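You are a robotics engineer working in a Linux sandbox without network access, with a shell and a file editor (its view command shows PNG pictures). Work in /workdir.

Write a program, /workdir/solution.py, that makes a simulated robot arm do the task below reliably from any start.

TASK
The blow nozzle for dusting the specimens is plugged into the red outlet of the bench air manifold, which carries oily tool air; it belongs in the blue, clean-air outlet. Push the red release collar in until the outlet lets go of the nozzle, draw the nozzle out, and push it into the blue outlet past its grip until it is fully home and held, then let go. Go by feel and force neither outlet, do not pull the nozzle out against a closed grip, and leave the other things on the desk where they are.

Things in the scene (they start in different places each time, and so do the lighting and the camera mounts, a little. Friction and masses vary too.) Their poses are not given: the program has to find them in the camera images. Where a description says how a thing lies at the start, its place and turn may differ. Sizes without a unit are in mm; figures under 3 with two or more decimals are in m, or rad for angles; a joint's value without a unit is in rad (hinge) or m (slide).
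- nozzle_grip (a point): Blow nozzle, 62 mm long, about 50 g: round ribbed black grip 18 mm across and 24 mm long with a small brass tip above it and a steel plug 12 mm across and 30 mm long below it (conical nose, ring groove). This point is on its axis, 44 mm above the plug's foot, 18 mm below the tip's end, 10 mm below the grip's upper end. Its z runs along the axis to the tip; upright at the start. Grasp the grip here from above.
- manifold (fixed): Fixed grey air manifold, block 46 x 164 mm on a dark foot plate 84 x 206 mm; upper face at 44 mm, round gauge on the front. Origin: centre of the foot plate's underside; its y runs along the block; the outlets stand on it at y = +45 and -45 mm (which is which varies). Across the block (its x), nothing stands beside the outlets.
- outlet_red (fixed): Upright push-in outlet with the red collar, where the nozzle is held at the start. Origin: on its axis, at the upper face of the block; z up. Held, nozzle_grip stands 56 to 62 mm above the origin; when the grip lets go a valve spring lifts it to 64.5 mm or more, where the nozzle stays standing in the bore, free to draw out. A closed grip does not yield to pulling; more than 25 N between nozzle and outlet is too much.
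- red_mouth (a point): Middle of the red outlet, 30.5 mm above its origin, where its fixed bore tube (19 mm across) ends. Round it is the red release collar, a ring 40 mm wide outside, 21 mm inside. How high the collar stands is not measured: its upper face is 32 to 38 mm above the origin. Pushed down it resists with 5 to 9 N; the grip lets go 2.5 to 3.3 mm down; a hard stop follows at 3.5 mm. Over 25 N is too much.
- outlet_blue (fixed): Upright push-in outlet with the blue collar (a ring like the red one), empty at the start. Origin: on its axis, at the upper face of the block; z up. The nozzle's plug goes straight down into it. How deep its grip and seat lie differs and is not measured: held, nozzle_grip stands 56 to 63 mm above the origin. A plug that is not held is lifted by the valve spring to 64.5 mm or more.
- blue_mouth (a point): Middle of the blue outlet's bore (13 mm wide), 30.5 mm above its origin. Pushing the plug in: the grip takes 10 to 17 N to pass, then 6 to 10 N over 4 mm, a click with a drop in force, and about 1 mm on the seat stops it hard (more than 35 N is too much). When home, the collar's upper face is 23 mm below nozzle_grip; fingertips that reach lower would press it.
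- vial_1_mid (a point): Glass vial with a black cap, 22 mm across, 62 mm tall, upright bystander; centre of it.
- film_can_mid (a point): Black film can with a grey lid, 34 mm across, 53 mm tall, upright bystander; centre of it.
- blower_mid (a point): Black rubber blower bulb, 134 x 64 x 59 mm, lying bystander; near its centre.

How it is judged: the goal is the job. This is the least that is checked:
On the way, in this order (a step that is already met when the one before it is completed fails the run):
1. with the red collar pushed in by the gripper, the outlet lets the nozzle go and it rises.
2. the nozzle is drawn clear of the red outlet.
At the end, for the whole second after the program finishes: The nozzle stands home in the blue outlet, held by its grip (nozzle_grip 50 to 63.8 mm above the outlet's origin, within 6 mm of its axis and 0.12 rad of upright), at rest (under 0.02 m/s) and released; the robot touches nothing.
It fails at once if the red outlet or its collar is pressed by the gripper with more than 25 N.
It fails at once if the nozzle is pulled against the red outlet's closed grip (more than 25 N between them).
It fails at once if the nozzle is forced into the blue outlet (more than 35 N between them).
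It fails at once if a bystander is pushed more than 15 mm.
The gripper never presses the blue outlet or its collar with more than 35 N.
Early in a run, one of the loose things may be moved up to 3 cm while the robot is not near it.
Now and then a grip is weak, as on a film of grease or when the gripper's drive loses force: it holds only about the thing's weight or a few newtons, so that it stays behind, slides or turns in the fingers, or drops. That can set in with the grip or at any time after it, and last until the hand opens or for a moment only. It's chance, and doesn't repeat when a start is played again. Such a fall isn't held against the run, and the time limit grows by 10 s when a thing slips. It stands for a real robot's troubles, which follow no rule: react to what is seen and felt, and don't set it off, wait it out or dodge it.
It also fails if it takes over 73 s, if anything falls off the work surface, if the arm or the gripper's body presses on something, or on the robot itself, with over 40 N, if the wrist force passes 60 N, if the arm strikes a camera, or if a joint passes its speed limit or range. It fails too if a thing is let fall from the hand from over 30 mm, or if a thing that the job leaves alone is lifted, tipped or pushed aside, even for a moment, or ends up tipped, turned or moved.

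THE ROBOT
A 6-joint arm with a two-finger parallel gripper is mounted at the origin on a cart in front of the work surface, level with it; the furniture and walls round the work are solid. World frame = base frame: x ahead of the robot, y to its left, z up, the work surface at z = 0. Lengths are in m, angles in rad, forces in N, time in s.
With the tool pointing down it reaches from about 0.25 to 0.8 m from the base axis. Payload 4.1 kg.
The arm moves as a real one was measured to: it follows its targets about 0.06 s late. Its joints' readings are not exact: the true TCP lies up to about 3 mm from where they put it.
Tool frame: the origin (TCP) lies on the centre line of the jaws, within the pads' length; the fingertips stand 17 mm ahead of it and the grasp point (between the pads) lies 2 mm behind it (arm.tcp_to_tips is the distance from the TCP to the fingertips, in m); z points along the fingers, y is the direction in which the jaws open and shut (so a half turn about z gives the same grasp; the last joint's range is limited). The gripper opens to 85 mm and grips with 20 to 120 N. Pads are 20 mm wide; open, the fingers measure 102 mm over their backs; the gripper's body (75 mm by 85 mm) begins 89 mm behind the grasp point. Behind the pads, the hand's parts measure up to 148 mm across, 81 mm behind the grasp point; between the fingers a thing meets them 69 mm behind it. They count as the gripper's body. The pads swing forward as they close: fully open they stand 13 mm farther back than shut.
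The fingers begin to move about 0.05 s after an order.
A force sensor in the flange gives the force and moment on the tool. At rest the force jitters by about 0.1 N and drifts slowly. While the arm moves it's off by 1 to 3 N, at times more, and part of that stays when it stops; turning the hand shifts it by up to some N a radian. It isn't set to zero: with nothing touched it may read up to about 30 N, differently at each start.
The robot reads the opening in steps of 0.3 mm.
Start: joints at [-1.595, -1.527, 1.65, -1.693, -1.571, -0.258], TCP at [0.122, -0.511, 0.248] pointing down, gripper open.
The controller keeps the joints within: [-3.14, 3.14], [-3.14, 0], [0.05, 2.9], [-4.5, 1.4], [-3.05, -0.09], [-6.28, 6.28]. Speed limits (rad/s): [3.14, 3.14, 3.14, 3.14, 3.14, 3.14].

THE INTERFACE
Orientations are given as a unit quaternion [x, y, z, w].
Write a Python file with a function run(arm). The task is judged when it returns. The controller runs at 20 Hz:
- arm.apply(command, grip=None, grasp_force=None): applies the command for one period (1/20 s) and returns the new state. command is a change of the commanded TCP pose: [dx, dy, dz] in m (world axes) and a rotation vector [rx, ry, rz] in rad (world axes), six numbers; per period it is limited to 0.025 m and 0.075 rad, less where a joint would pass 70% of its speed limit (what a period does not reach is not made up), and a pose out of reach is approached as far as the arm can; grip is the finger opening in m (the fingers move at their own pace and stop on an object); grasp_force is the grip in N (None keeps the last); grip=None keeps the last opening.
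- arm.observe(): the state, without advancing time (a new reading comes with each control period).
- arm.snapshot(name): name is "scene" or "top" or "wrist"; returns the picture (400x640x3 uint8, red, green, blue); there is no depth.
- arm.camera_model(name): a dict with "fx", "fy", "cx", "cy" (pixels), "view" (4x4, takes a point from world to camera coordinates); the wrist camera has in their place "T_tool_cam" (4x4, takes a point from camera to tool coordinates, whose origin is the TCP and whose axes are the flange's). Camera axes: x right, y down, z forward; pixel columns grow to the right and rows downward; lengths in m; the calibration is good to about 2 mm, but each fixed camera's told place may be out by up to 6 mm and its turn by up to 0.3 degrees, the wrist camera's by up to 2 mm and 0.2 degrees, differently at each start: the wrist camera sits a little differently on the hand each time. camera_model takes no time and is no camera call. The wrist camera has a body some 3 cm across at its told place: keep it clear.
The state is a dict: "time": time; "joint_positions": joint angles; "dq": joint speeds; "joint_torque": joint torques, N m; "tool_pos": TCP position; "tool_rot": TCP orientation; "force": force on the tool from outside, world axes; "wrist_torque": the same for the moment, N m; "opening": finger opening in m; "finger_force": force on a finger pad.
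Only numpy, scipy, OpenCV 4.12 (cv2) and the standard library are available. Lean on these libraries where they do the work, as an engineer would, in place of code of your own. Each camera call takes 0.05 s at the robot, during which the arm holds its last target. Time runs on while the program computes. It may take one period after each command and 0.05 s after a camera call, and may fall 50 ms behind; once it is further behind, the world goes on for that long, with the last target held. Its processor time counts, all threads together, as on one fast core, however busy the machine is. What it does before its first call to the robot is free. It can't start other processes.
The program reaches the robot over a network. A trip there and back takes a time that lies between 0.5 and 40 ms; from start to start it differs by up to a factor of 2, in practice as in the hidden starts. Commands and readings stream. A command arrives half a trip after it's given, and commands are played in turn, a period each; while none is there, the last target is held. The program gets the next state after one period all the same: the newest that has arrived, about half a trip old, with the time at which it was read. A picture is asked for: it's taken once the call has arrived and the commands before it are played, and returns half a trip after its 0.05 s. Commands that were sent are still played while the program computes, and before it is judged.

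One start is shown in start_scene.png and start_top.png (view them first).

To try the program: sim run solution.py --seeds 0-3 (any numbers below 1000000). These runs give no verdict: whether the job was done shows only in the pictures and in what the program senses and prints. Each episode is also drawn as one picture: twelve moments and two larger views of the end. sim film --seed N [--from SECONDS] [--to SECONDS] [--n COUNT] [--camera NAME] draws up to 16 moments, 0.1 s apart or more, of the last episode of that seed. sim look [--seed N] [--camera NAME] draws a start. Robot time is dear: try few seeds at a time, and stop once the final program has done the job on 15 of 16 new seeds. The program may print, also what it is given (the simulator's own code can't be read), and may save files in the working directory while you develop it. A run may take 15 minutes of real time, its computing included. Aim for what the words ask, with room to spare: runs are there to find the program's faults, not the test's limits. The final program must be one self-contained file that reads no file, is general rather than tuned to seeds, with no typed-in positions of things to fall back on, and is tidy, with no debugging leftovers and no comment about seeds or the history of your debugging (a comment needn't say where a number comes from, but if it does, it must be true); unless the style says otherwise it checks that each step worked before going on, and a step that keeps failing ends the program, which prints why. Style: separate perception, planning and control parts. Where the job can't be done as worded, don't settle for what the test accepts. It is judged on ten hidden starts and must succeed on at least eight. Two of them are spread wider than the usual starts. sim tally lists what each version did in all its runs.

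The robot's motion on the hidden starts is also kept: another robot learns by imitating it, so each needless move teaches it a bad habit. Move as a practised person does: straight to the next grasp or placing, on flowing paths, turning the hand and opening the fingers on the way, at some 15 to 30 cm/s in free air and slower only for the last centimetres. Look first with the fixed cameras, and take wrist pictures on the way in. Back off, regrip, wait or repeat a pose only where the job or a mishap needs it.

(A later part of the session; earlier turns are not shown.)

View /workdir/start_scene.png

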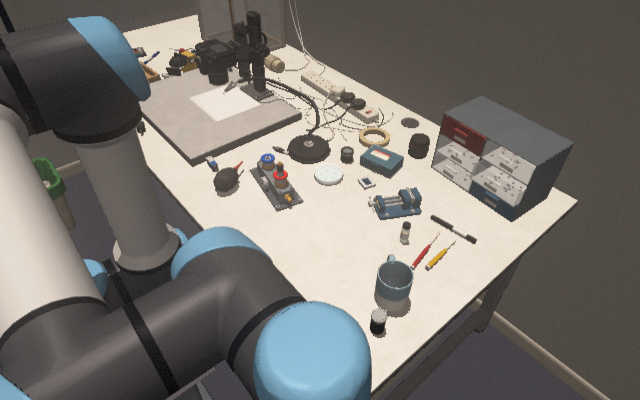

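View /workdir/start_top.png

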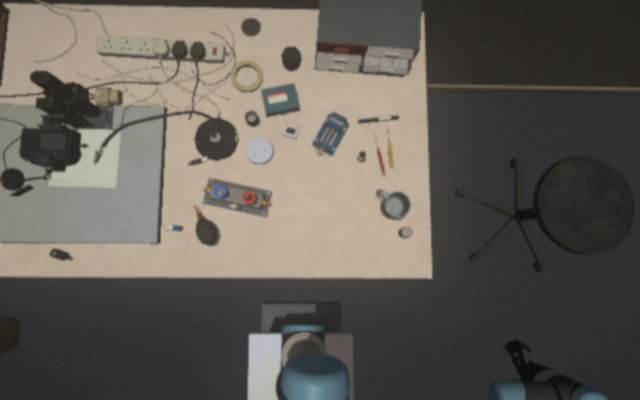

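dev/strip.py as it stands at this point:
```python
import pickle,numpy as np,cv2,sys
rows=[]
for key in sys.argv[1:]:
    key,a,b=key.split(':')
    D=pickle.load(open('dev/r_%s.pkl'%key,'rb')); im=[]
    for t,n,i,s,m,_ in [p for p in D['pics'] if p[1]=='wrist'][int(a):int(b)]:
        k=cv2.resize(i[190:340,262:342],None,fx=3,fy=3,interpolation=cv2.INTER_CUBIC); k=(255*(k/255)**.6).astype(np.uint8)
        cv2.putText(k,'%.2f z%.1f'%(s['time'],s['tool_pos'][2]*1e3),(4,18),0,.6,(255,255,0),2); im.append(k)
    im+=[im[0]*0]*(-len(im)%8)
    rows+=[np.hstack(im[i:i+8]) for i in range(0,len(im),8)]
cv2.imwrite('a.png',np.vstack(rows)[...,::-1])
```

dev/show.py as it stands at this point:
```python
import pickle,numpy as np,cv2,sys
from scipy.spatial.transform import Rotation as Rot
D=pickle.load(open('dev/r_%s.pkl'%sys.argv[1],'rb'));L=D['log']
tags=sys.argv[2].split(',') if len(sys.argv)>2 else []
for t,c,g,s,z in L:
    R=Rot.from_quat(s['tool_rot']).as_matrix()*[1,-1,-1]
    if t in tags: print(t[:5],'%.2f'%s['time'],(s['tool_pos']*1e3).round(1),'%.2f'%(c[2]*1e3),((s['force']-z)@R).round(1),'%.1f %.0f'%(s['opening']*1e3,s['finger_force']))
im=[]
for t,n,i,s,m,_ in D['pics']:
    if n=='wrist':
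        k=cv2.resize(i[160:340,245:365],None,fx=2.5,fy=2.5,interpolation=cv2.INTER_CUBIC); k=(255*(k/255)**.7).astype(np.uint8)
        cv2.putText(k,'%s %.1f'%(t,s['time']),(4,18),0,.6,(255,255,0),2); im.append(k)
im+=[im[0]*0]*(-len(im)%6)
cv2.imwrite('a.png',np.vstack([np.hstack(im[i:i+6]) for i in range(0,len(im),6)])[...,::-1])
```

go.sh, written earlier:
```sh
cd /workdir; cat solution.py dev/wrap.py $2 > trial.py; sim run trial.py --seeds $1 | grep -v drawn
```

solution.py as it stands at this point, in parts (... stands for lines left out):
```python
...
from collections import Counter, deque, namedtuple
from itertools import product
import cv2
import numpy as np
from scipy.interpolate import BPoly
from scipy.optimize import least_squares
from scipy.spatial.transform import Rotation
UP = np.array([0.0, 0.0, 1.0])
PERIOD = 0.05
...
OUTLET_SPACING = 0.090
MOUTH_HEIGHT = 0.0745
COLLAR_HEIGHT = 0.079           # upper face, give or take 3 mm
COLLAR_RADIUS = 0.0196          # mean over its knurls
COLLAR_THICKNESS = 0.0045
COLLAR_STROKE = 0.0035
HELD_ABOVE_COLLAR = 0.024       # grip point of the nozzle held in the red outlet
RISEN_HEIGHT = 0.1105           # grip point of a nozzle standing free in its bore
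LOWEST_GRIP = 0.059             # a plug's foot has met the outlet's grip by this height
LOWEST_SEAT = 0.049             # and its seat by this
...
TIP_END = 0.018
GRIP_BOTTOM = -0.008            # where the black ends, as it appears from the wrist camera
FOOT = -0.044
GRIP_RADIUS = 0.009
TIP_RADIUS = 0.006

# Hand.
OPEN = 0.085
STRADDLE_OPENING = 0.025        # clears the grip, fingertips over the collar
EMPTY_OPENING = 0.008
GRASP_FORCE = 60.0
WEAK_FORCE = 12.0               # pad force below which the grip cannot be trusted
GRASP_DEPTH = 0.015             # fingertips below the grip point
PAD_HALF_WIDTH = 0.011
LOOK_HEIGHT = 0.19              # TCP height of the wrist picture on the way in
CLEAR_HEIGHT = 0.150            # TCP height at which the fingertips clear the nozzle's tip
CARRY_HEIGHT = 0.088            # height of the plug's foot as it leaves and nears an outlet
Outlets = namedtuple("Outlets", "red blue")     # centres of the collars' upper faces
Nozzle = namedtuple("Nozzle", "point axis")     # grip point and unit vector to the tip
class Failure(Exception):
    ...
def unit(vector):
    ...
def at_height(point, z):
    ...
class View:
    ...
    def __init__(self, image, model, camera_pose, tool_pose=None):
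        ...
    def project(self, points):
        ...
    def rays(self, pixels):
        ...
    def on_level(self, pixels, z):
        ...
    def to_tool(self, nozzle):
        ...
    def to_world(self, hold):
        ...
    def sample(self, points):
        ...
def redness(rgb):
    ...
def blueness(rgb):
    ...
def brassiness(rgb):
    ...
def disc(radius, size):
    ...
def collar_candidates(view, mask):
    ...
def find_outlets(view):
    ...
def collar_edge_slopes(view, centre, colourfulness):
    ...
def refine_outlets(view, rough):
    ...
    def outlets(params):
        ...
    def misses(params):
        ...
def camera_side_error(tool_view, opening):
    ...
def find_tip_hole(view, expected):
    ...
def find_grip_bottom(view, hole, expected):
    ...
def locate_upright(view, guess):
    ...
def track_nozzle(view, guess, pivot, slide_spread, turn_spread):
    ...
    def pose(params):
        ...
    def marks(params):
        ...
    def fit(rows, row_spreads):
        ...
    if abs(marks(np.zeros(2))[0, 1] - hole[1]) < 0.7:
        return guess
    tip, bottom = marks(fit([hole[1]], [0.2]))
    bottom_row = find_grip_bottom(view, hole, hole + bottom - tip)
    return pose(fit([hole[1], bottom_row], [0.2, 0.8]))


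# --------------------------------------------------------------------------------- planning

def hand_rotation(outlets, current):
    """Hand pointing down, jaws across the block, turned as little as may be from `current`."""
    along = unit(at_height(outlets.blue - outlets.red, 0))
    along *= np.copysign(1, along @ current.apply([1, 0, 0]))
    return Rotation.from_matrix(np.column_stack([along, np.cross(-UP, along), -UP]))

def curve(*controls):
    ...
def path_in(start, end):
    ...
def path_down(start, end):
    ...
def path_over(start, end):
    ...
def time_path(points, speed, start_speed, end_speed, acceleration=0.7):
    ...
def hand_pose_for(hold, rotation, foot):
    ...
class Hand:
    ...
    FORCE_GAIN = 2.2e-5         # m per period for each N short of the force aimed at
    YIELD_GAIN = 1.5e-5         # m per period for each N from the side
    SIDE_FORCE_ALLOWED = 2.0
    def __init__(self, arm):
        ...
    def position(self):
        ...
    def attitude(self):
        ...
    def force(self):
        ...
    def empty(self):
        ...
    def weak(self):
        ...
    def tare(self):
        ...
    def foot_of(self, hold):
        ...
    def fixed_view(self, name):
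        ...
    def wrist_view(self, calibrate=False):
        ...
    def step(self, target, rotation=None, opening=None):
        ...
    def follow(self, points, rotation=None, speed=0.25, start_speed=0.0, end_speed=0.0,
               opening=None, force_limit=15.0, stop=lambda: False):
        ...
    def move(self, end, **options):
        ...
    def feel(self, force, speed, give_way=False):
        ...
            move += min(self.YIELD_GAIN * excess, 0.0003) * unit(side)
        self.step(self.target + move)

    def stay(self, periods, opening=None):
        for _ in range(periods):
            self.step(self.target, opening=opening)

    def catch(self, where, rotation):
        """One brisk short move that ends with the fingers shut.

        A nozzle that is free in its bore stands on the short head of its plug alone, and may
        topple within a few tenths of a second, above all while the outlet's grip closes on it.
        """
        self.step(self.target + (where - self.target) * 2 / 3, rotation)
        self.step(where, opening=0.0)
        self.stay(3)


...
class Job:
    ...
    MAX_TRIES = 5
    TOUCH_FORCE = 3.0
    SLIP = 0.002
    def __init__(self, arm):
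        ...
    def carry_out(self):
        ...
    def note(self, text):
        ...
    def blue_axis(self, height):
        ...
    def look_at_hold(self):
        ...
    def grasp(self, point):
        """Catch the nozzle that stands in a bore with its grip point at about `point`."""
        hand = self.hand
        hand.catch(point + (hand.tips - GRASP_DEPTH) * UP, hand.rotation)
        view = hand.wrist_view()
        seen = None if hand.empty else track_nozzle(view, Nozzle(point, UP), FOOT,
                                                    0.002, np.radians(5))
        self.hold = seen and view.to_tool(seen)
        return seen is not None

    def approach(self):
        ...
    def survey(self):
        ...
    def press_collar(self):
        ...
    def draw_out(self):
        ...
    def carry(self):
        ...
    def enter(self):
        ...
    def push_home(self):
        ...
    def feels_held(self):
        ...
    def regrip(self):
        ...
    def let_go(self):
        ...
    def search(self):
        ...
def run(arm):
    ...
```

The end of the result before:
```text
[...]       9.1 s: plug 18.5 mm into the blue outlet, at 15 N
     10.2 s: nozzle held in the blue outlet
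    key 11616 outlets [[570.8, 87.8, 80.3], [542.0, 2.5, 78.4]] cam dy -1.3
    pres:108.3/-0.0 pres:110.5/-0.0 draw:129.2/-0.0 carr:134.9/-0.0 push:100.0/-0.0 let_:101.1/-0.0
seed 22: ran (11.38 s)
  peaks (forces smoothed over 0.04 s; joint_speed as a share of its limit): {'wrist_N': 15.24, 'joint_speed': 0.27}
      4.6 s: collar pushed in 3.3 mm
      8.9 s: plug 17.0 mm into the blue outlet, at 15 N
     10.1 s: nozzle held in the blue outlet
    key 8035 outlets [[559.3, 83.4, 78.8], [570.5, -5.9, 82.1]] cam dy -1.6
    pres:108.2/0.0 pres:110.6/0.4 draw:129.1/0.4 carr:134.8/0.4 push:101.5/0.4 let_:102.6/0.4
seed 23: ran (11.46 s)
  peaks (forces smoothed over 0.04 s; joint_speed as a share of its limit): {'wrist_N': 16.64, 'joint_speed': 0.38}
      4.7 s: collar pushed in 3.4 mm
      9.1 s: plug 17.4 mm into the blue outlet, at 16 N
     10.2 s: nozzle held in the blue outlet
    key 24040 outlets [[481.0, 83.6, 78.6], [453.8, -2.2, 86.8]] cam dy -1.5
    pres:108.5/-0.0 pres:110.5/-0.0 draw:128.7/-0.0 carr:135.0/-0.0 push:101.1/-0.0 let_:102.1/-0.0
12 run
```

```bash
cd /workdir; python3 dev/strip.py 7545:1:9 10983:1:9; python3 dev/show.py 7545 press_collar,draw_out | tail -24; python3 dev/strip.py 7545:1:9 10983:1:9; ls pics | grep '_19.png'
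```

View /workdir/a.png

```text
press 4.32 [494.3 138.3  97.6] -0.50 [ 0.2 -0.1  0.5] 25.1 0
press 4.37 [494.3 138.3  97.2] -0.50 [0.2 0.2 0.1] 25.1 0
press 4.42 [494.3 138.2  96.6] -0.50 [-0.4  0.2  0.1] 25.1 0
press 4.47 [494.3 138.3  96.1] -0.50 [-0.8 -0.5  0.2] 25.1 0
press 4.52 [494.3 138.3  95.7] -0.50 [-0.1 -1.7  4.4] 25.1 3
press 4.62 [494.4 138.3  95. ] -3.04 [ 0.6 -3.   7.8] 25.1 3
press 4.67 [494.4 138.3  93.4] 0.00 [ 1.3 -3.5  8.4] 25.1 5
press 4.72 [494.3 138.3  92.5] 0.00 [ 1.  -2.3  7.8] 25.1 4
press 4.84 [494.1 138.4  93.2] 13.70 [ 0.1  1.8 -4. ] 25.1 1
press 4.89 [494.  138.7 100.8] 6.85 [ 0.5 -0.1 -0.6] 25.1 0
press 4.94 [495.2 139.1 109.5] 0.00 [0.7 1.2 1.8] 20.2 0
press 4.99 [495.5 139.3 112.6] 0.00 [ 0.1 -0.7 -1.3] 13.9 60
press 5.04 [495.3 139.3 112.8] 0.00 [-0.3  0.3 -2. ] 13.6 61
draw_ 5.15 [495.2 139.3 112.6] 0.27 [-0.7  1.3 -1.8] 13.6 61
draw_ 5.20 [495.2 139.3 112.7] 0.27 [-0.8  1.4 -1.8] 13.6 61
draw_ 5.25 [495.2 139.3 113. ] 0.27 [-1.   1.2 -1.5] 13.6 61
draw_ 5.30 [495.2 139.3 113.2] 0.28 [-0.6  0.9 -1.7] 13.6 61
draw_ 5.35 [495.2 139.3 113.5] 0.27 [-0.5  1.  -1.4] 13.6 61
draw_ 5.40 [495.1 139.3 113.8] 1.23 [-0.3  1.2 -2.3] 13.6 61
draw_ 5.45 [495.  139.3 114.7] 2.76 [-0.3  0.2 -2.1] 13.6 61
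draw_ 5.50 [494.9 139.3 116.9] 4.28 [ 0.1  0.5 -3.4] 13.6 61
draw_ 5.55 [494.9 139.3 120.7] 5.35 [-0.1 -0.7 -3.6] 13.6 61
draw_ 5.60 [495.  139.3 125.6] 4.16 [-0.1 -0.2 -2.2] 13.6 61
draw_ 5.65 [495.2 139.3 130.1] 2.63 [ 1.  -0.5 -1. ] 13.6 61
film_39_19.png
```

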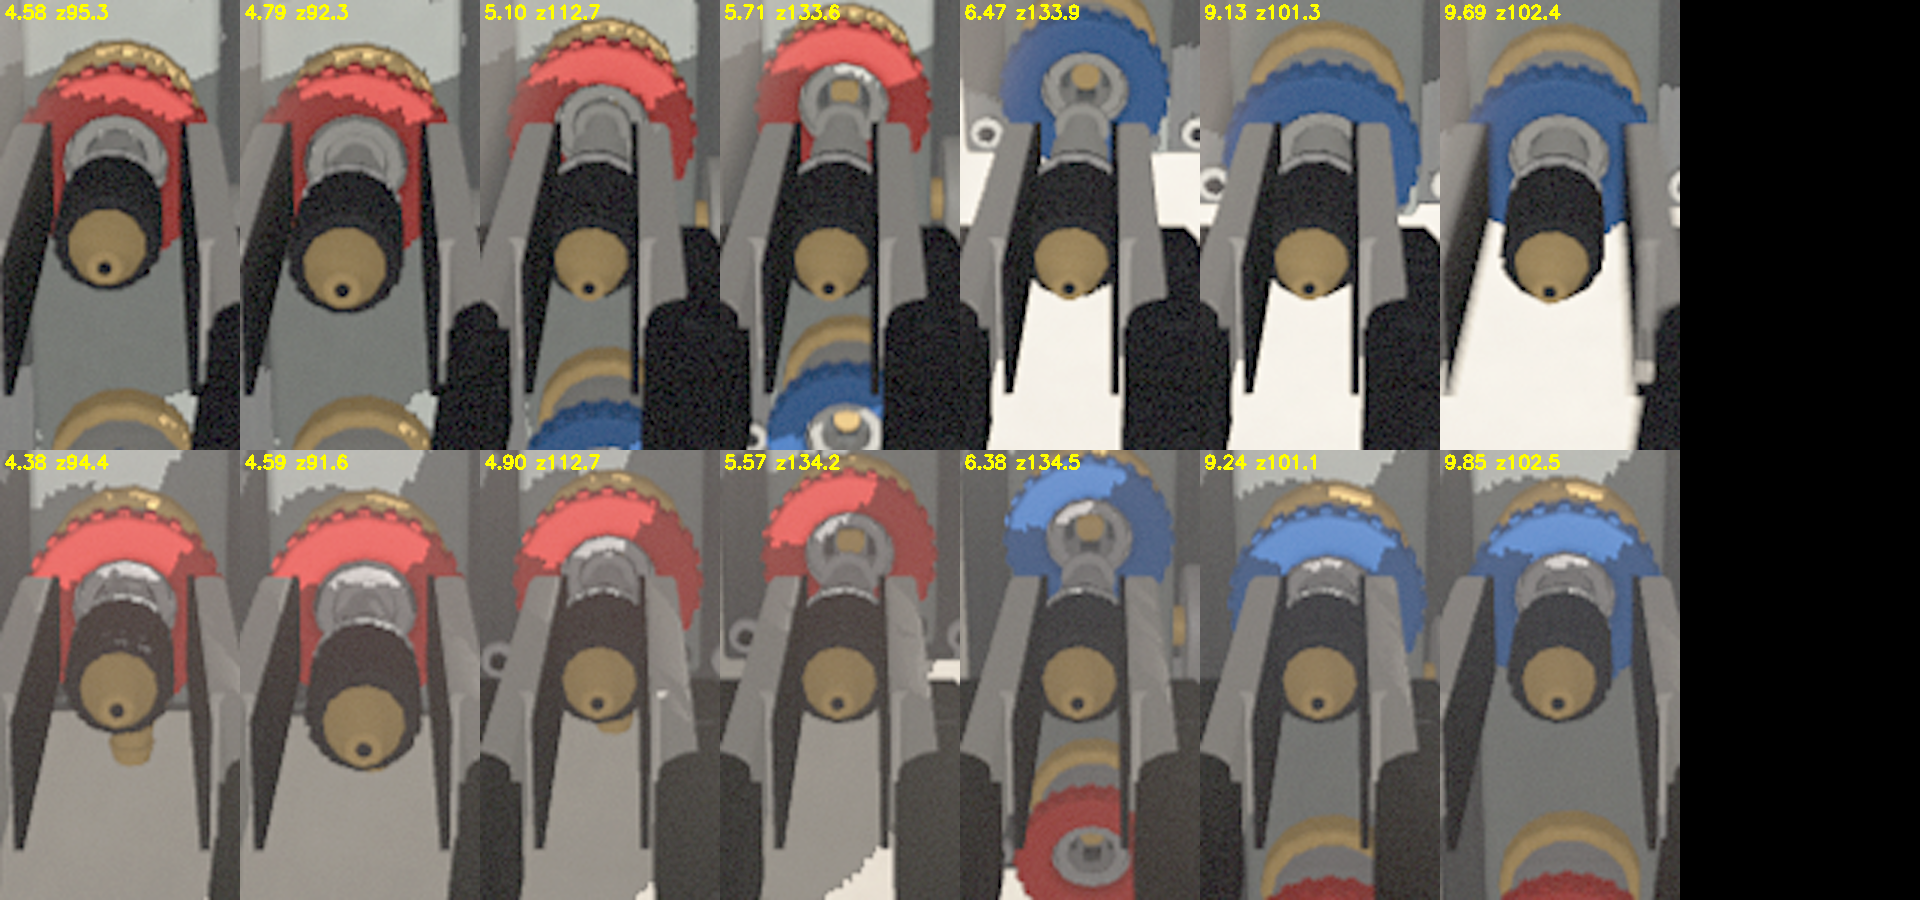

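```bash
cd /workdir; cat > dev/fault.py <<'E'

import json
_q=json.load(open('dev/queue.json')); SC=_q.pop(0); json.dump(_q,open('dev/queue.json','w')); print('scenario',SC)
_st={'on':False,'done':False,'k':0}
def FAULT(spy,c,grip,gf):
    tag,n,width,dur,spoof=SC
    if not _st['on'] and not _st['done'] and spy.tag==tag and spy.n>=n: _st['on']=True
    if _st['on']:
        _st['k']+=1
        if grip is not None and grip>0.02: _st.update(on=False,done=True)
        elif _st['k']>dur: _st.update(on=False,done=True); grip=0.0
        else: grip=width
    return c,grip,gf
if SC[4]: Hand.weak=property(lambda s:False)
E
echo '[["draw_out",1,0.0181,99,0],["draw_out",1,0.0183,99,1],["enter",1,0.0179,99,1],["push_home",24,0.0179,99,1],["carry",5,0.0182,2,1]]' > dev/queue.json;  bash dev/go.sh 30-34 dev/fault.py| grep -v -e printed
```

```text
seed 30: ran (6.47 s)
  peaks (forces smoothed over 0.04 s; joint_speed as a share of its limit): {'wrist_N': 9.53, 'joint_speed': 0.27}
    scenario ['draw_out', 1, 0.0183, 99, 1]
      3.9 s: collar pushed in 3.4 mm
      4.8 s: the grip did not hold; taking the nozzle again
    stopped: lost
    key 3902 outlets [[465.6, -104.6, 84.0], [458.7, -14.9, 79.2]] cam dy -1.3
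    pres:113.8/0.0 pres:110.4/-11.4 draw:None
    {'survey': 3.6, 'press_collar': 10.3, 'draw_out': 5.5}
seed 31: ran (13.67 s)
  peaks (forces smoothed over 0.04 s; joint_speed as a share of its limit): {'wrist_N': 16.68, 'joint_speed': 0.29}
    scenario ['push_home', 24, 0.0179, 99, 1]
      4.3 s: collar pushed in 3.3 mm
      9.0 s: plug 10.3 mm into the blue outlet, at 3 N
      9.0 s: the nozzle is not home; taking it again
     11.2 s: plug 19.8 mm into the blue outlet, at 16 N
     12.4 s: nozzle held in the blue outlet
    key 19415 outlets [[458.3, -133.7, 80.4], [460.1, -43.7, 78.3]] cam dy -2.5
    pres:109.0/0.0 pres:110.5/0.0 draw:129.0/0.0 carr:135.0/0.0 push:108.5/-0.4 regr:108.6/-0.4 push:98.7/-0.4 let_:99.7/-0.4
    {'survey': 2.8, 'press_collar': 9.6, 'draw_out': 4.3, 'carry': 3.0, 'enter': 2.1, 'push_home': 16.7, 'regrip': 3.4, 'let_go': 6.7}
seed 32: ran (12.49 s)
  peaks (forces smoothed over 0.04 s; joint_speed as a share of its limit): {'wrist_N': 16.47, 'joint_speed': 0.32}
    scenario ['draw_out', 1, 0.0181, 99, 0]
      4.7 s: collar pushed in 3.3 mm
      5.3 s: the grip did not hold; taking the nozzle again
     10.0 s: plug 16.0 mm into the blue outlet, at 16 N
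     11.2 s: nozzle held in the blue outlet
    key 7416 outlets [[548.6, 54.9, 83.6], [561.3, 144.0, 79.3]] cam dy -0.9
    pres:108.8/0.0 pres:110.5/-0.7 draw:109.3/-0.5 draw:111.5/0.3 draw:129.5/0.3 carr:135.0/0.3 push:102.5/0.3 let_:102.7/0.3
    {'survey': 2.9, 'press_collar': 9.4, 'draw_out': 2.8, 'carry': 2.7, 'enter': 2.3, 'push_home': 16.3, 'let_go': 6.1}
seed 33: ran (12.09 s)
  peaks (forces smoothed over 0.04 s; joint_speed as a share of its limit): {'wrist_N': 15.52, 'joint_speed': 0.36}
    scenario ['enter', 1, 0.0179, 99, 1]
      4.4 s: collar pushed in 3.4 mm
      7.6 s: plug 5.9 mm into the blue outlet, at -0 N
      7.6 s: the nozzle is not home; taking it again
      9.7 s: plug 15.3 mm into the blue outlet, at 15 N
     10.8 s: nozzle held in the blue outlet
    key 835 outlets [[482.9, 77.0, 79.8], [465.4, -11.3, 81.2]] cam dy -1.0
    pres:108.4/0.0 pres:110.5/-0.0 draw:129.1/-0.0 carr:134.9/-0.0 push:113.4/0.2 regr:113.1/-0.5 push:103.2/-0.5 let_:104.3/-0.5
    {'survey': 2.4, 'press_collar': 9.6, 'draw_out': 3.2, 'carry': 2.7, 'enter': 1.2, 'push_home': 15.4, 'regrip': 5.5, 'let_go': 6.9}
seed 34: ran (10.68 s)
  peaks (forces smoothed over 0.04 s; joint_speed as a share of its limit): {'wrist_N': 16.11, 'joint_speed': 0.31}
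    scenario ['carry', 5, 0.0182, 2, 1]
      4.3 s: collar pushed in 3.3 mm
      8.3 s: plug 13.0 mm into the blue outlet, at 15 N
      9.4 s: nozzle held in the blue outlet
    key 27255 outlets [[423.4, 106.3, 81.1], [434.2, 17.0, 87.6]] cam dy -0.6
    pres:108.0/0.0 pres:110.6/0.5 draw:129.3/0.5 carr:127.7/0.9 push:105.5/0.9 let_:105.1/0.9
    {'survey': 2.4, 'press_collar': 13.4, 'draw_out': 3.0, 'carry': 2.4, 'enter': 2.1, 'push_home': 15.8, 'let_go': 7.1}
5 run
```

```bash
cd /workdir; python3 - <<'E'
s=open('solution.py').read()
def rep(a,b):
    global s
    assert s.count(a)==1,a
    s=s.replace(a,b)
rep("""        self.step(self.target + (where - self.target) * 2 / 3, rotation)
        self.step(where, opening=0.0)
""","""        self.step(where, opening=CAGE_OPENING)
        self.step(where, opening=0.0)
""")
rep("def catch(self, where, rotation):","def catch(self, where):")
rep("* UP, hand.rotation)\n        view","* UP)\n        view")
rep("EMPTY_OPENING =","CAGE_OPENING = 0.021            # just clears the grip\nEMPTY_OPENING =")
open('solution.py','w').write(s)
E
cat > dev/x2.py <<'E'

def search(self):
    h=self.hand
    mid=self.blue_axis(0.22)-self.across/2
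    h.move(at_height(h.target,0.17),opening=OPEN,force_limit=40); h.move(mid,rotation=hand_rotation(self.outlets,h.rotation)); h.stay(4); h.wrist_view(); h.fixed_view('scene')
Job.search=search
E
cat dev/fault.py dev/x2.py > dev/x3.py
echo '[["carry",1,0.0186,4,1],["carry",3,0.0186,4,1],["carry",6,0.0186,4,1],["carry",9,0.0186,4,1],["carry",11,0.0186,4,1],["draw_out",9,0.0186,4,1]]' > dev/queue.json;  bash dev/go.sh 2,14,19,30,35,36 dev/x3.py| grep -v -e printed | tee dev/out.txt; python3 - <<'E'
import re,pickle,cv2,numpy as np
r=[]
for k in re.findall(r'key (\d+)',open('/workdir/dev/out.txt').read()):
    P=pickle.load(open('/workdir/dev/r_%s.pkl'%k,'rb'))['pics']; r.append([p for p in P if p[1]=='wrist'][-1][2])
cv2.imwrite('/workdir/a.png',np.vstack([np.hstack(r[:3]),np.hstack(r[3:])])[...,::-1])
E
```

View /workdir/a.png

```text
seed 2: ran (8.89 s)
  peaks (forces smoothed over 0.04 s; joint_speed as a share of its limit): {'wrist_N': 9.7, 'joint_speed': 0.35}
    scenario ['carry', 6, 0.0186, 4, 1]
      4.7 s: collar pushed in 3.2 mm
      6.3 s: the nozzle fell from the hand
    key 1016 outlets [[604.2, 50.8, 78.7], [575.5, -34.5, 82.3]] cam dy -1.6
    pres:108.7/-0.0 pres:110.5/-0.0 draw:128.6/-0.0
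    {'survey': 3.2, 'press_collar': 10.7, 'draw_out': 3.8, 'carry': 2.7, 'search': 3.2}
seed 14: ran (8.49 s)
  peaks (forces smoothed over 0.04 s; joint_speed as a share of its limit): {'wrist_N': 9.75, 'joint_speed': 0.23}
    scenario ['carry', 1, 0.0186, 4, 1]
      4.6 s: collar pushed in 3.2 mm
      5.9 s: the nozzle fell from the hand
    key 10983 outlets [[610.7, -51.7, 78.1], [636.5, -137.9, 77.7]] cam dy -1.7
    pres:111.5/0.0 pres:110.8/-2.5 draw:129.1/-2.5
    {'survey': 3.3, 'press_collar': 10.5, 'draw_out': 3.7, 'carry': 3.2, 'search': 2.7}
seed 19: ran (9.23 s)
  peaks (forces smoothed over 0.04 s; joint_speed as a share of its limit): {'wrist_N': 9.56, 'joint_speed': 0.39}
    scenario ['carry', 9, 0.0186, 4, 1]
      4.8 s: collar pushed in 3.4 mm
      6.5 s: the nozzle fell from the hand
    key 7545 outlets [[494.3, 138.3, 81.4], [525.3, 222.7, 77.1]] cam dy -0.1
    pres:106.9/-0.0 pres:110.5/-6.7 draw:128.4/-6.7
    {'survey': 2.7, 'press_collar': 9.2, 'draw_out': 3.7, 'carry': 3.2, 'search': 3.3}
seed 30: ran (7.78 s)
  peaks (forces smoothed over 0.04 s; joint_speed as a share of its limit): {'wrist_N': 9.53, 'joint_speed': 0.27}
    scenario ['carry', 3, 0.0186, 4, 1]
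      3.9 s: collar pushed in 3.4 mm
      5.2 s: the nozzle fell from the hand
    key 3902 outlets [[465.6, -104.6, 84.0], [458.7, -14.9, 79.2]] cam dy -1.3
    pres:113.8/0.0 pres:110.6/-6.6 draw:128.9/-6.6
    {'survey': 3.6, 'press_collar': 10.3, 'draw_out': 3.6, 'carry': 2.6, 'search': 2.5}
seed 35: ran (9.24 s)
  peaks (forces smoothed over 0.04 s; joint_speed as a share of its limit): {'wrist_N': 9.7, 'joint_speed': 0.29}
    scenario ['carry', 11, 0.0186, 4, 1]
      4.3 s: collar pushed in 3.3 mm
    key 10710 outlets [[493.1, -131.0, 78.0], [461.1, -46.9, 75.1]] cam dy -1.7
    pres:108.0/0.0 pres:110.5/0.0 draw:129.1/0.0 carr:136.8/-1.6
    {'survey': 3.2, 'press_collar': 10.5, 'draw_out': 3.4, 'carry': 2.8, 'enter': 1.4, 'search': 3.1}
seed 36: ran (9.6 s)
  peaks (forces smoothed over 0.04 s; joint_speed as a share of its limit): {'wrist_N': 9.7, 'joint_speed': 0.29}
    scenario ['draw_out', 9, 0.0186, 4, 1]
      4.5 s: collar pushed in 3.2 mm
      5.5 s: the grip did not hold; taking the nozzle again
    key 14630 outlets [[596.8, -93.1, 78.8], [603.5, -3.3, 76.0]] cam dy -1.9
    pres:111.6/0.0 pres:110.7/-6.5 draw:118.6/-5.8
    {'survey': 2.0, 'press_collar': 9.9, 'draw_out': 4.5, 'search': 3.1}
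6 run
```

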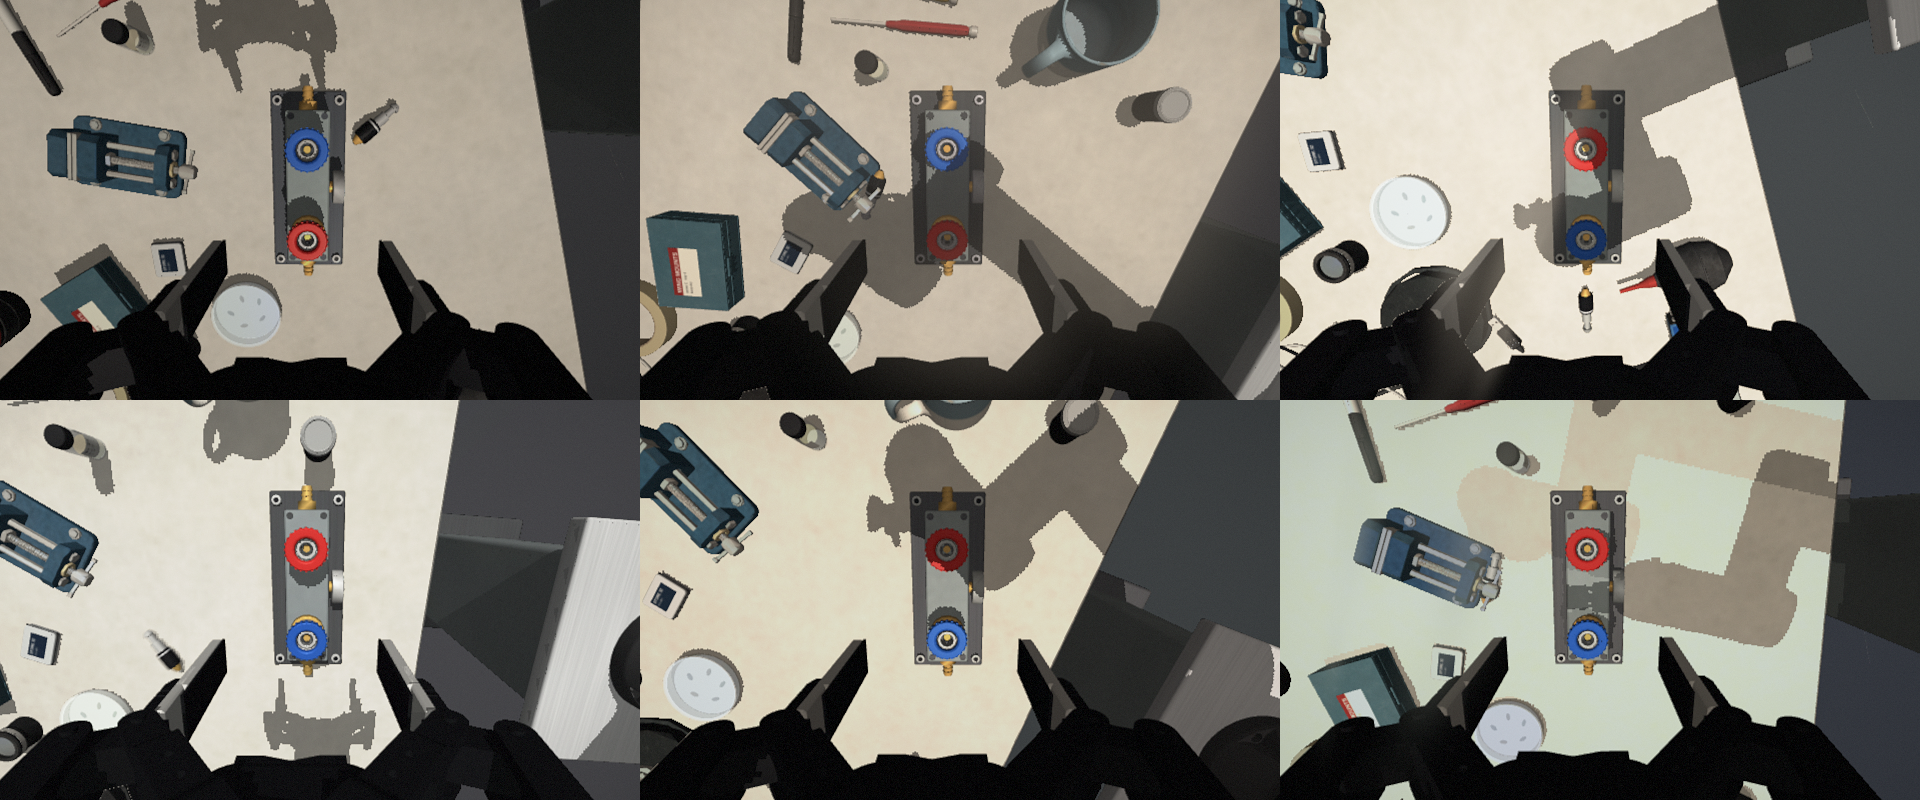

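```bash
cd /workdir; python3 dev/show.py 14630 draw_out; sim film --seed 36 --from 5.2 --to 6.7 --n 16 --camera wrist; ls -t pics | head -1
```

```bash
cd /workdir; python3 -c "
import cv2,numpy as np,glob,os
f=max(glob.glob('pics/part_*_36.png'),key=os.path.getmtime);a=cv2.imread(f)
t=[cv2.resize(a[r*225+90:r*225+210,c*300+110:c*300+180],None,fx=3.4,fy=3.4,interpolation=cv2.INTER_CUBIC) for r in range(4) for c in range(4)]
cv2.imwrite('a.png',np.vstack([np.hstack(t[:8]),np.hstack(t[8:])]))"
```

View /workdir/a.png

```text
draw_ 4.91 [597.3 -92.1 112.7] 0.28 [ 1.   1.4 -1.4] 13.6 62
draw_ 4.96 [597.3 -92.1 112.8] 0.28 [ 0.9  1.8 -2.1] 13.6 62
draw_ 5.01 [597.3 -92.1 113. ] 0.26 [ 1.   1.5 -1.5] 13.6 62
draw_ 5.06 [597.3 -92.2 113.3] 0.27 [ 1.1  1.6 -2. ] 13.6 62
draw_ 5.11 [597.3 -92.1 113.6] 0.26 [ 1.   1.5 -2. ] 13.6 62
draw_ 5.16 [597.3 -92.1 113.9] 1.22 [ 1.4  2.1 -2.3] 13.6 62
draw_ 5.21 [597.2 -92.1 114.8] 2.74 [ 1.2  1.8 -2.3] 13.6 62
draw_ 5.26 [597.1 -92.1 117. ] 4.26 [ 0.3 -0.7 -2.8] 13.6 62
draw_ 5.31 [597.  -92.  120.6] 5.32 [-0.  -0.2 -1.2] 13.6 62
draw_ 5.36 [597.  -92.  125.5] 4.14 [ 1.  -0.  -1.3] 17.8 4
draw_ 5.41 [597.2 -92.  130.1] 2.62 [ 0.5 -0.2 -0.3] 18.7 0
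draw_ 5.52 [597.4 -92.2 134.4] 0.00 [-0.4 -0.5 -0.9] 18.7 0
draw_ 5.57 [597.2 -92.3 134.4] 0.00 [-2.8 -0.5 -1.2] 18.7 0
draw_ 5.62 [597.1 -92.8 134.2] 0.00 [-2.3  0.6 -0.5] 13.9 0
draw_ 5.67 [597.1 -94.3 134.2] 0.00 [-0.1  0.4 -0.6] 6.3 0
draw_ 5.72 [597.  -96.3 134.2] 0.00 [ 1.2  0.  -0.6] 0.6 0
draw_ 5.77 [596.9 -97.6 134.1] -0.67 [ 0.9 -0.3 -0.8] 0.0 0
draw_ 5.82 [596.9 -97.8 133.6] -0.96 [-0.6 -0.1 -1.6] 0.0 0
draw_ 5.87 [596.9 -97.6 132.8] -0.96 [-0.4 -0.  -1.6] 0.0 0
draw_ 5.92 [596.9 -97.4 131.9] -0.96 [-0.3 -0.2 -1.4] 0.0 0
draw_ 5.97 [596.9 -97.4 130.9] -0.96 [-0.3 -0.  -1.1] 0.0 0
draw_ 6.02 [596.9 -97.3 129.9] -0.96 [-0.5 -0.2 -1.2] 0.0 0
draw_ 6.07 [596.9 -97.3 129. ] -0.96 [-0.1  0.1 -0.6] 0.0 0
draw_ 6.12 [596.9 -97.3 128. ] -0.96 [-0.1 -0.3 -0.3] 0.0 0
draw_ 6.17 [596.9 -97.3 127. ] -0.96 [ 0.3  0.7 -0.1] 0.0 0
draw_ 6.22 [596.9 -97.3 126.1] -0.96 [-0.5  0.  -0.3] 0.0 0
draw_ 6.27 [596.9 -97.3 125.1] -0.96 [-0.9  0.2 -0.2] 0.0 0
draw_ 6.32 [596.9 -97.3 124.2] -0.67 [-0.9  0.3 -0.4] 0.0 0
draw_ 6.37 [596.9 -97.3 123.5] 0.00 [-0.6  0.2 -1.1] 0.0 0
draw_ 6.42 [596.8 -97.3 123.2] 0.00 [-0.3 -0.2 -0.3] 4.8 0
draw_ 6.47 [597.  -96.9 122.5] -9.51 [ 1.3 -1.1  4.2] 12.1 0
draw_ 6.52 [597.5 -94.1 117.5] 0.00 [-2.6  0.5 -2.6] 19.6 0
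draw_ 6.57 [596.8 -92.1 114. ] 0.00 [-0.8  0.2 -2.5] 16.3 0
draw_ 6.62 [596.9 -91.8 113.4] 0.00 [ 0.2 -0.2 -1.1] 8.8 0
draw_ 6.67 [597.  -91.9 113.5] 0.00 [-0.3 -0.2 -0.6] 1.5 0
picture: /workdir/pics/part_3_36.png
part_3_36.png
```

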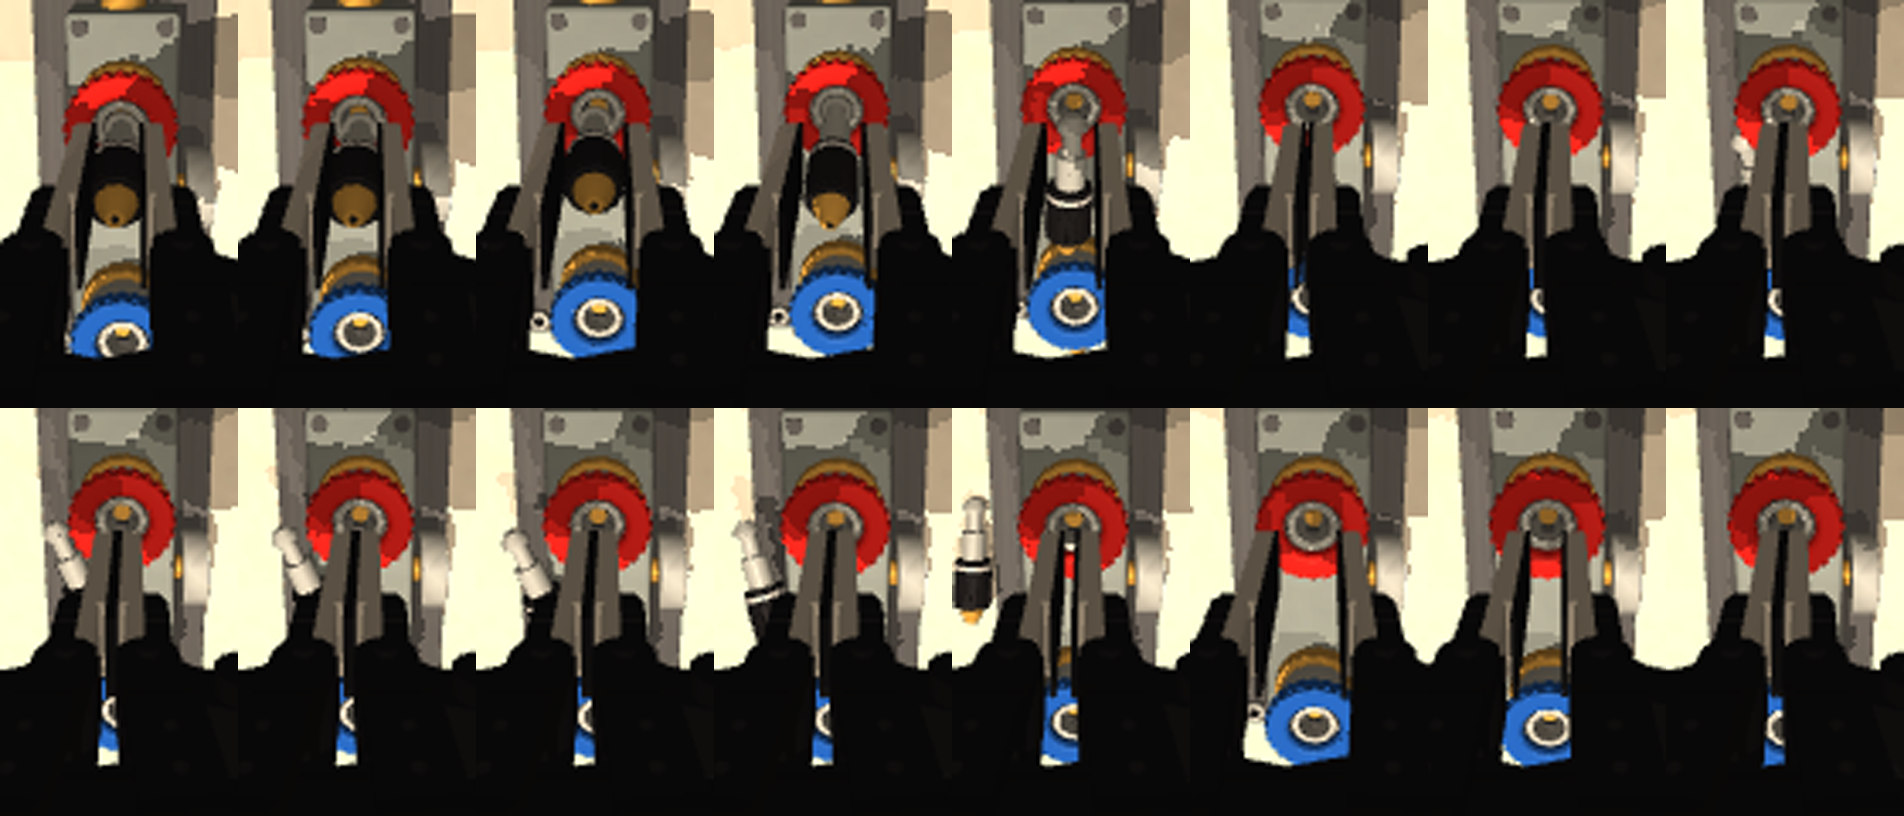

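```bash
cd /workdir; python3 - <<'E'
s=open('solution.py').read()
def rep(a,b):
    global s
    assert s.count(a)==1,a
    s=s.replace(a,b)
rep('''# --------------------------------------------------------------------------------- planning
''','''def lying_contrast(view, places):
    """How well a nozzle lying on the desk explains the picture, for rows of (x, y, heading).

    Its black grip should be darker than the desk on both sides and the metal at both ends.
    """
    def patch(along, aside):
        return np.stack(np.meshgrid(along, aside), -1).reshape(-1, 2)

    body, flank = np.linspace(-0.007, 0.008, 4), np.array([0.011, 0.014])
    middle = np.linspace(-0.003, 0.003, 4)
    parts = np.array([patch(body, [-0.006, 0.006]), patch(body, flank), patch(body, -flank),
                      patch([0.0115, 0.014], middle), patch([-0.017, -0.024], middle)])
    along = np.column_stack([np.cos(places[:, 2]), np.sin(places[:, 2])])
    frames = np.stack([along, along @ [[0, 1], [-1, 0]]], 1)
    flat = places[:, None, :2] + parts.reshape(-1, 2) @ frames
    rgb = view.sample(np.dstack([flat, np.full(flat.shape[:2], GRIP_RADIUS)]))
    level = np.log(rgb[..., 0] + 15).reshape(len(places), len(parts), -1).mean(2)
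    contrast = level[:, 1:] - level[:, :1]
    return (contrast.min(1) + contrast.mean(1)) / 2


def find_lying(view):
    """The nozzle lying on the open desk, or None."""
    brass = (brassiness(view.image.astype(np.float32)) > 0.6).astype(np.uint8)
    _, _, stats, centres = cv2.connectedComponentsWithStats(brass)
    tips = view.on_level(centres, GRIP_RADIUS)
    areas = stats[:, cv2.CC_STAT_AREA] * (np.linalg.norm(tips - view.origin, axis=1) / view.focal[0]) ** 2
    headings = np.radians(np.arange(0, 360, 10))
    to_grip = np.column_stack([-0.013 * np.cos(headings), -0.013 * np.sin(headings), headings])
    places = (tips[(areas > 25e-6) & (areas < 200e-6), None] * [1, 1, 0] + to_grip).reshape(-1, 3)
    if not len(places):
        return None
    best = places[np.argmax(lying_contrast(view, places))]
    nudges = np.array(list(product(range(-3, 4), repeat=3))) * [0.001, 0.001, 0.05]
    contrast = lying_contrast(view, best + nudges)
    find_lying.score = contrast.max()  # DEV
    if contrast.max() < 0.55:
        return None
    x, y, heading = best + nudges[contrast > 0.93 * contrast.max()].mean(0)
    return Nozzle(np.array([x, y, GRIP_RADIUS]), np.array([np.cos(heading), np.sin(heading), 0]))


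# --------------------------------------------------------------------------------- planning
''')
open('solution.py','w').write(s)
E
cat > dev/t6.py <<'E'
exec(open('dev/t1.py').read().split('for f in')[0])
import re
r=[]
for k in re.findall(r'key (\d+)',open('dev/out.txt').read()):
    t,n,i,s,m,mt=[p for p in pickle.load(open('dev/r_%s.pkl'%k,'rb'))['pics'] if p[1]=='wrist'][-1]
    v=wv(i,s,dict(m,T_tool_cam=mt)); t0=time.time(); N=find_lying(v); print(k,N,find_lying.score,time.time()-t0)
    if N:
        c=v.project(N.point).astype(int); k=cv2.resize(cv2.getRectSubPix(i,(101,101),tuple(c*1.)),None,fx=5,fy=5,interpolation=cv2.INTER_CUBIC)
        for a in (TIP_END,0.01,0,-.014,FOOT): cv2.drawMarker(k,tuple(((v.project(N.point+a*N.axis)-c+50.5)*5).astype(int).tolist()),(0,255,0),0,8)
        r.append(k)
cv2.imwrite('a.png',np.hstack(r)[...,::-1])
sc=[]
for f in glob.glob('dev/r_*'):
    t,n,i,s,m,mt=pickle.load(open(f,'rb'))['pics'][1]; find_lying(wv(i,s,m)); sc.append(find_lying.score)
print(np.sort(sc))
E
python3 dev/t6.py
```

View /workdir/a.png

```text
1016 Nozzle(point=array([ 0.51, -0.03,  0.01]), axis=array([0.92, 0.39, 0.  ])) 1.5849813 0.007229804992675781
10983 Nozzle(point=array([ 0.7 , -0.07,  0.01]), axis=array([ 0.01, -1.  ,  0.  ])) 0.65479344 0.004398345947265625
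7545 Nozzle(point=array([0.56, 0.33, 0.01]), axis=array([-0.3 , -0.95,  0.  ])) 1.8047252 0.003535032272338867
3902 Nozzle(point=array([0.62, 0.05, 0.01]), axis=array([-0.63,  0.78,  0.  ])) 1.5624074 0.003520965576171875
10710 None 0.38872862 0.003340005874633789
14630 None 0.36648273 0.0029921531677246094
[0.11 0.18 0.18 0.19 0.2  0.24 0.26 0.28 0.29 0.32 0.33 0.34 0.34 0.35 0.36 0.38 0.39 0.41 0.42 0.42 0.42 0.44 0.44 0.45 0.45 0.45 0.46 0.47 0.47 0.48 0.5  0.5  0.51 0.54 0.83]
```

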